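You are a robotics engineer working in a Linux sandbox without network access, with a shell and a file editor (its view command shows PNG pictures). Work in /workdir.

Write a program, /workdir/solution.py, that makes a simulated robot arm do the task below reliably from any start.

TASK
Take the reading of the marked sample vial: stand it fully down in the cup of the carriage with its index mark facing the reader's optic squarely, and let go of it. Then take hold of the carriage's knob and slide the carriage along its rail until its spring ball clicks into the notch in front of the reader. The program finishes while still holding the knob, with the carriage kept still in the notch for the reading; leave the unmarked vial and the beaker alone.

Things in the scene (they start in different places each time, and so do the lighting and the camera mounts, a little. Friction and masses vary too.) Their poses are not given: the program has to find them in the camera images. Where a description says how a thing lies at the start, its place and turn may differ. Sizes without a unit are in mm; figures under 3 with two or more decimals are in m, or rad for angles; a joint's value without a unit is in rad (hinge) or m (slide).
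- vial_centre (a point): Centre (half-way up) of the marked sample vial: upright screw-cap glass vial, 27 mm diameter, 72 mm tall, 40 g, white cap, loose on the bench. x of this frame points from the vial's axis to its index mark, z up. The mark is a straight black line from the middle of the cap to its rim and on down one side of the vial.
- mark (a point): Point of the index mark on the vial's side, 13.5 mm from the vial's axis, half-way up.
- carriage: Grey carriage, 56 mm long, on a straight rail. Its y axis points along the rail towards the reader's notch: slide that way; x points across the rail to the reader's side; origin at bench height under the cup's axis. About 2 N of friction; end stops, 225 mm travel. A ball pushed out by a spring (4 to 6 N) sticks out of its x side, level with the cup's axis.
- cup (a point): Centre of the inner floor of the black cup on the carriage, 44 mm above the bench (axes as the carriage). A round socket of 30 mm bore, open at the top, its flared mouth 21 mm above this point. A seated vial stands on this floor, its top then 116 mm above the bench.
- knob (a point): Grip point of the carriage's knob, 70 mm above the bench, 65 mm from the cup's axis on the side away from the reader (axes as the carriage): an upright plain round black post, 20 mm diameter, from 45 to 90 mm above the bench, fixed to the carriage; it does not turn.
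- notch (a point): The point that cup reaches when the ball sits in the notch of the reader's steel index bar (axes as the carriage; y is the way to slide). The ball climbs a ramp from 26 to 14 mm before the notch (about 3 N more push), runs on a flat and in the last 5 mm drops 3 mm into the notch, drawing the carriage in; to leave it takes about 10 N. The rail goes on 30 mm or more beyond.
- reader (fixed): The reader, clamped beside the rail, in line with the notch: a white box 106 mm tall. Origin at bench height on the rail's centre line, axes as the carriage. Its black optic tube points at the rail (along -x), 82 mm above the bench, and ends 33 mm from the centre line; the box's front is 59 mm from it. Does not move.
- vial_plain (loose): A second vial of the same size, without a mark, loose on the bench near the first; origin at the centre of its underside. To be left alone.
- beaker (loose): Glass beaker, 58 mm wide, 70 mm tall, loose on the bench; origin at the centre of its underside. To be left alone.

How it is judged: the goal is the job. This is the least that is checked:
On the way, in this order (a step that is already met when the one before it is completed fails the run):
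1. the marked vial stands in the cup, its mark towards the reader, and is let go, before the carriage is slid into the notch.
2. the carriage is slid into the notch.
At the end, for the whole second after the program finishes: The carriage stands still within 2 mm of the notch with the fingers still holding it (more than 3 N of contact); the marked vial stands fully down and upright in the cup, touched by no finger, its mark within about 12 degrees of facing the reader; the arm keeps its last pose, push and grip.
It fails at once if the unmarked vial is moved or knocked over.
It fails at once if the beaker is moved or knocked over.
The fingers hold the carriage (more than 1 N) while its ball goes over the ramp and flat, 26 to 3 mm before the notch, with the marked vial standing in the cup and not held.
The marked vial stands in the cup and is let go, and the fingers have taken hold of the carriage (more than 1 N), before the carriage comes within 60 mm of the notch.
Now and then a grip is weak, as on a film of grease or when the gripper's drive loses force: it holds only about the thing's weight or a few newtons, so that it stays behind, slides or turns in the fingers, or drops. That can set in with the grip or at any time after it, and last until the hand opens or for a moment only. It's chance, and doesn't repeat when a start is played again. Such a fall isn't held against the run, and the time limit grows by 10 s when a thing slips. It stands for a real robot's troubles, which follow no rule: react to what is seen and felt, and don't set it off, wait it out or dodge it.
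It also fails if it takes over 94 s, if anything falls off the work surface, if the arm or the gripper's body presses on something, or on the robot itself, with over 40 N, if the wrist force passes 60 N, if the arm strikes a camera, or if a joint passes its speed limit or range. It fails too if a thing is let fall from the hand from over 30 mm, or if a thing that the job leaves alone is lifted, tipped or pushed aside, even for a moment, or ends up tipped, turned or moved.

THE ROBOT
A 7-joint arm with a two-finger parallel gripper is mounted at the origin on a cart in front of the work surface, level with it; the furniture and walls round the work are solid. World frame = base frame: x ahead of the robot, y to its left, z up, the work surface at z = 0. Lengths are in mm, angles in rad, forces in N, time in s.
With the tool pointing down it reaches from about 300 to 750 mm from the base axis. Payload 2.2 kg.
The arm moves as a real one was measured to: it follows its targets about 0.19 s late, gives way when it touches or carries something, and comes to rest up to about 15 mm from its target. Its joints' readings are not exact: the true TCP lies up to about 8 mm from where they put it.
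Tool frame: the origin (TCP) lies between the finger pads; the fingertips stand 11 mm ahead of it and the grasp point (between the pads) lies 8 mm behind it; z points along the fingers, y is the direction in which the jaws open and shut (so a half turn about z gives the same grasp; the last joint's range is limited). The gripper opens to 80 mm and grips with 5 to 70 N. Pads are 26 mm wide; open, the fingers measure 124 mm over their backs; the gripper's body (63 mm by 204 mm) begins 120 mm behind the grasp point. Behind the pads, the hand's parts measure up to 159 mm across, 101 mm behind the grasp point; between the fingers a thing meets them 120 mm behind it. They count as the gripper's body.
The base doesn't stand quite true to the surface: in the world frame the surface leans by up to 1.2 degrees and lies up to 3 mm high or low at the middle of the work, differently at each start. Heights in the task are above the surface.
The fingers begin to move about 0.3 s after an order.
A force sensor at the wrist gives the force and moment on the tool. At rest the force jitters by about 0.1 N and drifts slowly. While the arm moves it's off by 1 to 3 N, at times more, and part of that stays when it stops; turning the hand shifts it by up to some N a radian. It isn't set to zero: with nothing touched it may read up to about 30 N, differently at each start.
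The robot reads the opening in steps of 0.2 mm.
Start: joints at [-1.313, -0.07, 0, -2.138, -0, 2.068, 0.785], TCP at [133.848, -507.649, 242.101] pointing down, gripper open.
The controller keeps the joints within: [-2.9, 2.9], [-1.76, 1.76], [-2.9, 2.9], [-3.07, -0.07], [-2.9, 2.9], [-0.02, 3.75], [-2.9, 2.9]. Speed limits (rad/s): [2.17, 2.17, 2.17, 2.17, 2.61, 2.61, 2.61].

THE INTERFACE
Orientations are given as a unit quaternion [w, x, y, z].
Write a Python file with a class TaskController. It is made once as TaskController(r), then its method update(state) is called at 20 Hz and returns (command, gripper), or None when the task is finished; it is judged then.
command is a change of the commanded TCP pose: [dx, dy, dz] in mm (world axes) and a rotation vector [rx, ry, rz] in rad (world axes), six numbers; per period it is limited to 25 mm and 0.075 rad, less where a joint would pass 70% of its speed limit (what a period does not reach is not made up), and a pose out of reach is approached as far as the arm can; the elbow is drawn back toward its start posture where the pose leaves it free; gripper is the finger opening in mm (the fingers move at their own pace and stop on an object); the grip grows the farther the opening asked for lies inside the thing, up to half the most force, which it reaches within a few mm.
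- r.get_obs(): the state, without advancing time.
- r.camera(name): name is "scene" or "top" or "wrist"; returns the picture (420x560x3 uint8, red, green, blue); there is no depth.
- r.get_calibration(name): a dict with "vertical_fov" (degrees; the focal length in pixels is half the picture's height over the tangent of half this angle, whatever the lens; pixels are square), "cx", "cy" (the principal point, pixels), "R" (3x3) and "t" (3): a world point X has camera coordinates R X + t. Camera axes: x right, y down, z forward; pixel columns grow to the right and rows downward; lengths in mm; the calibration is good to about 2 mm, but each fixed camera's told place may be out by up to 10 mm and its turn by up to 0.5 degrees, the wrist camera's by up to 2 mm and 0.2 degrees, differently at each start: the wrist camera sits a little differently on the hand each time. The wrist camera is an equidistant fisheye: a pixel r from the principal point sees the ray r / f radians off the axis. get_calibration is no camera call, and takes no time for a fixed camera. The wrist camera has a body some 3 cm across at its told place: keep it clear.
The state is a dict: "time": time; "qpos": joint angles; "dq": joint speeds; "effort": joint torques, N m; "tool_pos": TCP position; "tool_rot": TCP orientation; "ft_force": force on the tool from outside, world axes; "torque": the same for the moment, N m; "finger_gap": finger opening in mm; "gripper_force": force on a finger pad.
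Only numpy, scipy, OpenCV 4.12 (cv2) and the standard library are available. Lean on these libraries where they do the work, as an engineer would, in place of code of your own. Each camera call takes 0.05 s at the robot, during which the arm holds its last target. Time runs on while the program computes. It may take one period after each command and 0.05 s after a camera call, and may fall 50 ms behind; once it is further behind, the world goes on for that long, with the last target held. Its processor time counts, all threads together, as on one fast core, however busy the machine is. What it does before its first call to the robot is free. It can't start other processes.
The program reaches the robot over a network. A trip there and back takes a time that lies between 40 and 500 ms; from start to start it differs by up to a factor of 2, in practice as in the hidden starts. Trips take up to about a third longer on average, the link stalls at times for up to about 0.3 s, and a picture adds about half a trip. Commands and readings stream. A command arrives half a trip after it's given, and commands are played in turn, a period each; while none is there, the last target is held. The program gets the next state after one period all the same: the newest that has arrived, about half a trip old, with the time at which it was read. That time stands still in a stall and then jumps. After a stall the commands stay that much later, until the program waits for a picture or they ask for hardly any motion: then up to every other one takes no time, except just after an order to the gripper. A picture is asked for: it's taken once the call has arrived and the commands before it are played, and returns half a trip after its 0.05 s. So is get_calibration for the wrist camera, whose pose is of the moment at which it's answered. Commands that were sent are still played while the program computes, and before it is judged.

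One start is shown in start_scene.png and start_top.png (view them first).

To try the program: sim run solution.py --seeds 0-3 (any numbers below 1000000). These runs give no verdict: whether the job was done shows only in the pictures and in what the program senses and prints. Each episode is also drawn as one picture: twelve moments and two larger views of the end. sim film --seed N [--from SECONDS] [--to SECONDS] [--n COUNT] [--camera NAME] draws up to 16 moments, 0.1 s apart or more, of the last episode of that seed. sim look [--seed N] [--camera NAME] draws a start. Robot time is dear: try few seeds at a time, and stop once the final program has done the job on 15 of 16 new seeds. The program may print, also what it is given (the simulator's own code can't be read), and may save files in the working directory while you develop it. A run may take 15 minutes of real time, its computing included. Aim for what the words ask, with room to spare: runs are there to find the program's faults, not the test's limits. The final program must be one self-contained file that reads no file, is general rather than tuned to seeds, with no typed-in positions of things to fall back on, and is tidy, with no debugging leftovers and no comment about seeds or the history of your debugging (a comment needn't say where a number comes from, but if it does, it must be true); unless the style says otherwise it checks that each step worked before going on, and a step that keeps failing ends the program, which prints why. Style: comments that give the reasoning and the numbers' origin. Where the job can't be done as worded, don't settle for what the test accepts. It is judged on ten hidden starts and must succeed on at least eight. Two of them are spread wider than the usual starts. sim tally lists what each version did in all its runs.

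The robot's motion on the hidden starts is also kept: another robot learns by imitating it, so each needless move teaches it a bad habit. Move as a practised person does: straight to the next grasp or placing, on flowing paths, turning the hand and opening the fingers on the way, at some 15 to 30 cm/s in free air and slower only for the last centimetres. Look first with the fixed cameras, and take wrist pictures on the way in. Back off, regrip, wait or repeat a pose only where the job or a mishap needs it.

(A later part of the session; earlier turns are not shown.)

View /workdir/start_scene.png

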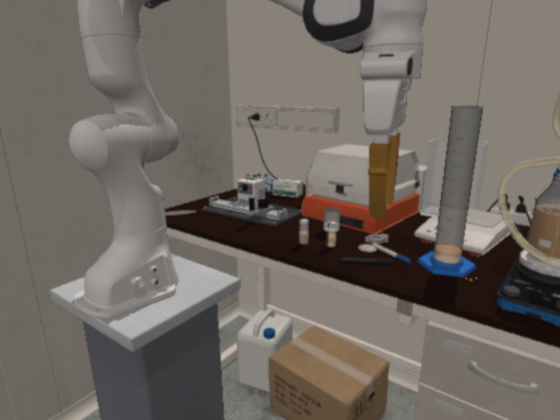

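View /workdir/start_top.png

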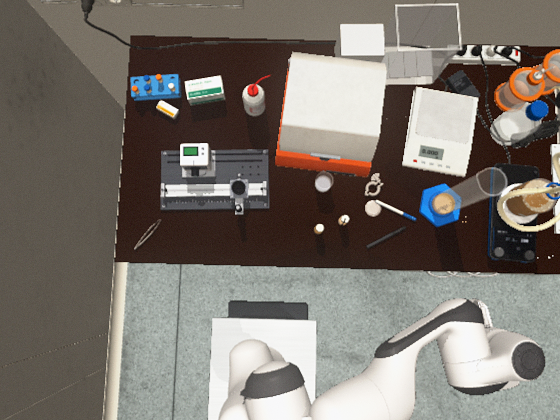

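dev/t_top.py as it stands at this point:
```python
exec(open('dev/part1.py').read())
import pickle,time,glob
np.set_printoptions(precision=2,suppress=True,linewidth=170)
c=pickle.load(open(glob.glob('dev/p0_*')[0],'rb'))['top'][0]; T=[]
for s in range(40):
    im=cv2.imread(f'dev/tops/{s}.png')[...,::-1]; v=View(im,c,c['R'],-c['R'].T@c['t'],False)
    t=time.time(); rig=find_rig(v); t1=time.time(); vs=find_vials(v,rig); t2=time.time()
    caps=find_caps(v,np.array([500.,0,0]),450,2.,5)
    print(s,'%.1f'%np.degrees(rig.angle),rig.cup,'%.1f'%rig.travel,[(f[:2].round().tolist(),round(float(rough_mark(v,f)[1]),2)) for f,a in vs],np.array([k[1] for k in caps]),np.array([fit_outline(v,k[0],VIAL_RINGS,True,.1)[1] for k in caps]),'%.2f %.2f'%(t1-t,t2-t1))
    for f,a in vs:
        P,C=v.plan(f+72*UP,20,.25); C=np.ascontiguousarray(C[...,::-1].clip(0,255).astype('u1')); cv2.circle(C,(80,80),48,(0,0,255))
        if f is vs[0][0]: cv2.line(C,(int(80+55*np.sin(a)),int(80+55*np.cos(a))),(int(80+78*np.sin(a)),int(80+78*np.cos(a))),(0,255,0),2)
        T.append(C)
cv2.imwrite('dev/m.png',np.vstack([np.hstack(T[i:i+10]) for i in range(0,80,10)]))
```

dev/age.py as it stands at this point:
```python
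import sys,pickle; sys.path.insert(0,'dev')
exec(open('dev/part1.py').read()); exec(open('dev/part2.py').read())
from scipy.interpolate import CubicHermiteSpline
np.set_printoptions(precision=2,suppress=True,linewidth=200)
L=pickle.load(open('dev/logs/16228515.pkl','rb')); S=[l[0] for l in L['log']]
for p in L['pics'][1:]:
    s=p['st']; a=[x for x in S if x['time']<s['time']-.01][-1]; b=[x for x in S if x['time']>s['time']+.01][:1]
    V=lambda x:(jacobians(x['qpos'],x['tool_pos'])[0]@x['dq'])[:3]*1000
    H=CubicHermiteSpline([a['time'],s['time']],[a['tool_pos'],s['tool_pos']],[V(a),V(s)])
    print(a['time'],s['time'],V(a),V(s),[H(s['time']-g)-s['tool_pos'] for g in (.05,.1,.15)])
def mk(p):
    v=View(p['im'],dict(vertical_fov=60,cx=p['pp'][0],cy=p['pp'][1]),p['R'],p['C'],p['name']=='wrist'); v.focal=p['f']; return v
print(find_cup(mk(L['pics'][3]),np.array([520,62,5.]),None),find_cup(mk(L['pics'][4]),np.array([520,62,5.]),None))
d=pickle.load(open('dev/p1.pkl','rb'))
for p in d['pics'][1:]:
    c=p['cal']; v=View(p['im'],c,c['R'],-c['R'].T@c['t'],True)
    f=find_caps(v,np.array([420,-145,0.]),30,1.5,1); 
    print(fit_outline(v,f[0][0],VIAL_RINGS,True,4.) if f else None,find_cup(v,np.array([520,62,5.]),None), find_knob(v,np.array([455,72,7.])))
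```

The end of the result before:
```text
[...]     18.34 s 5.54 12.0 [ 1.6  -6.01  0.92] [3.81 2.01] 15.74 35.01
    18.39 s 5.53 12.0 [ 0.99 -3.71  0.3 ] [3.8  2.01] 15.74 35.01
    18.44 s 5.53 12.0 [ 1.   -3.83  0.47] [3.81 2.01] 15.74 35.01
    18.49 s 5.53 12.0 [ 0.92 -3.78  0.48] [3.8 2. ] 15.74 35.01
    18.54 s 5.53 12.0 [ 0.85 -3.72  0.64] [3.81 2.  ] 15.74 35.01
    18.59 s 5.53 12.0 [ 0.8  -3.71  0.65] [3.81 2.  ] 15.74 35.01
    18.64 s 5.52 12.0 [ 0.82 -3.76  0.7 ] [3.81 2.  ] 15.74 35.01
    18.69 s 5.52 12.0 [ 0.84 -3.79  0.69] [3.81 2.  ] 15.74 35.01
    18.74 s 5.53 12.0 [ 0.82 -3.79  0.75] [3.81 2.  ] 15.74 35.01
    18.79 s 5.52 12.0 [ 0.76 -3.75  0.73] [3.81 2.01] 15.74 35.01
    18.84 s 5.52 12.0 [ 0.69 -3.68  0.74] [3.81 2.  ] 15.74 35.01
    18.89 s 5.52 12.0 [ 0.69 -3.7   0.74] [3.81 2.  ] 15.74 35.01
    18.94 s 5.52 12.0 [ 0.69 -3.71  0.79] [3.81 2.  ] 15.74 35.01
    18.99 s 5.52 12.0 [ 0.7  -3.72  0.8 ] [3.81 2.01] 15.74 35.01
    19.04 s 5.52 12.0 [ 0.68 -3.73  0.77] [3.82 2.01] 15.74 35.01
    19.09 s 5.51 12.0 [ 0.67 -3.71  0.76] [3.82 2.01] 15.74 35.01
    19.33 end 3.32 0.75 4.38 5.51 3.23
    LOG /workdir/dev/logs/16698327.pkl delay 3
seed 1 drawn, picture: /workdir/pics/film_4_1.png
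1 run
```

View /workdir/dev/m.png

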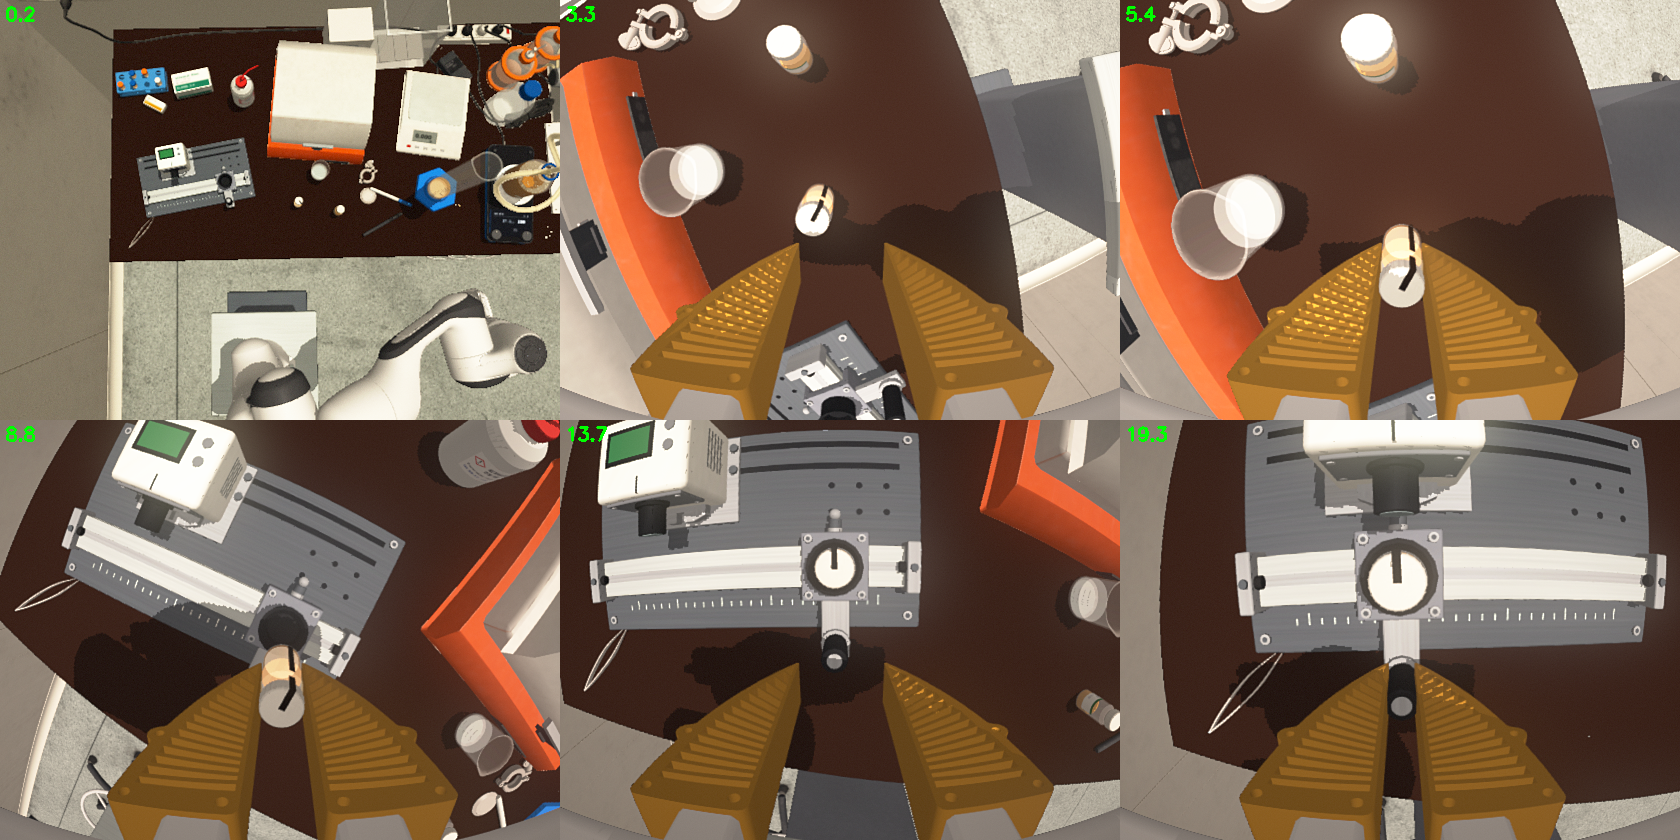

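```bash
cd /workdir; cat > dev/lib.py <<'E'
import sys,pickle,glob,os; sys.path.insert(0,'dev')
exec(open('dev/part1.py').read()); exec(open('dev/part2.py').read()); exec(open('dev/part3.py').read())
np.set_printoptions(precision=2,suppress=True,linewidth=200,legacy='1.25')
def mk(p):
    v=View(p['im'],dict(vertical_fov=60,cx=p['pp'][0],cy=p['pp'][1]),p['R'],p['C'],p['name']=='wrist'); v.focal=p['f']; v.tcp=p.get('tcp'); v.tool=p.get('tool'); return v
def ld(n): return pickle.load(open(f'dev/logs/{n}.pkl','rb'))
def ortho(v,o,a,z,xr,yr,st=.25):
    Y,X=np.meshgrid(np.arange(yr[1],yr[0],-st),np.arange(xr[1],xr[0],-st)); return v.colours(o+z*UP+X[...,None]*heading(a)+Y[...,None]*heading(a+np.pi/2))[...,::-1].clip(0,255).astype('u1')
E
cat > dev/t1.py <<'E'
exec(open('dev/lib.py').read())
L=ld(16698327); V=[mk(p) for p in L['pics']]; rig=find_rig(V[0]); a=rig.angle; o=[]
c=fit_outline(V[4],np.array([546.3,104.3,1.6]),CUP_RINGS,False,3.); print(c)
for v,org in [(V[0],rig.cup),(V[3],np.array([546.11,100.52,1.62])),(V[4],c[0])]:
    r=[]
    for z in (106,82,62):
        im=ortho(v,org,a,z,(-40,130),(-40,190),.42).copy()
        for y in (0,140,150): cv2.line(im,(int((190-y)/.42),0),(int((190-y)/.42),500),(0,0,255))
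        cv2.line(im,(0,int(130/.42)),(900,int(130/.42)),(0,0,255)); r.append(im)
    o.append(np.hstack(r))
cv2.imwrite('dev/m.png',np.vstack(o))
E
python3 dev/t1.py
```

View /workdir/dev/m.png

```text
(array([545.89, 104.6 ,   2.04]), 0.8472222222222222)
```

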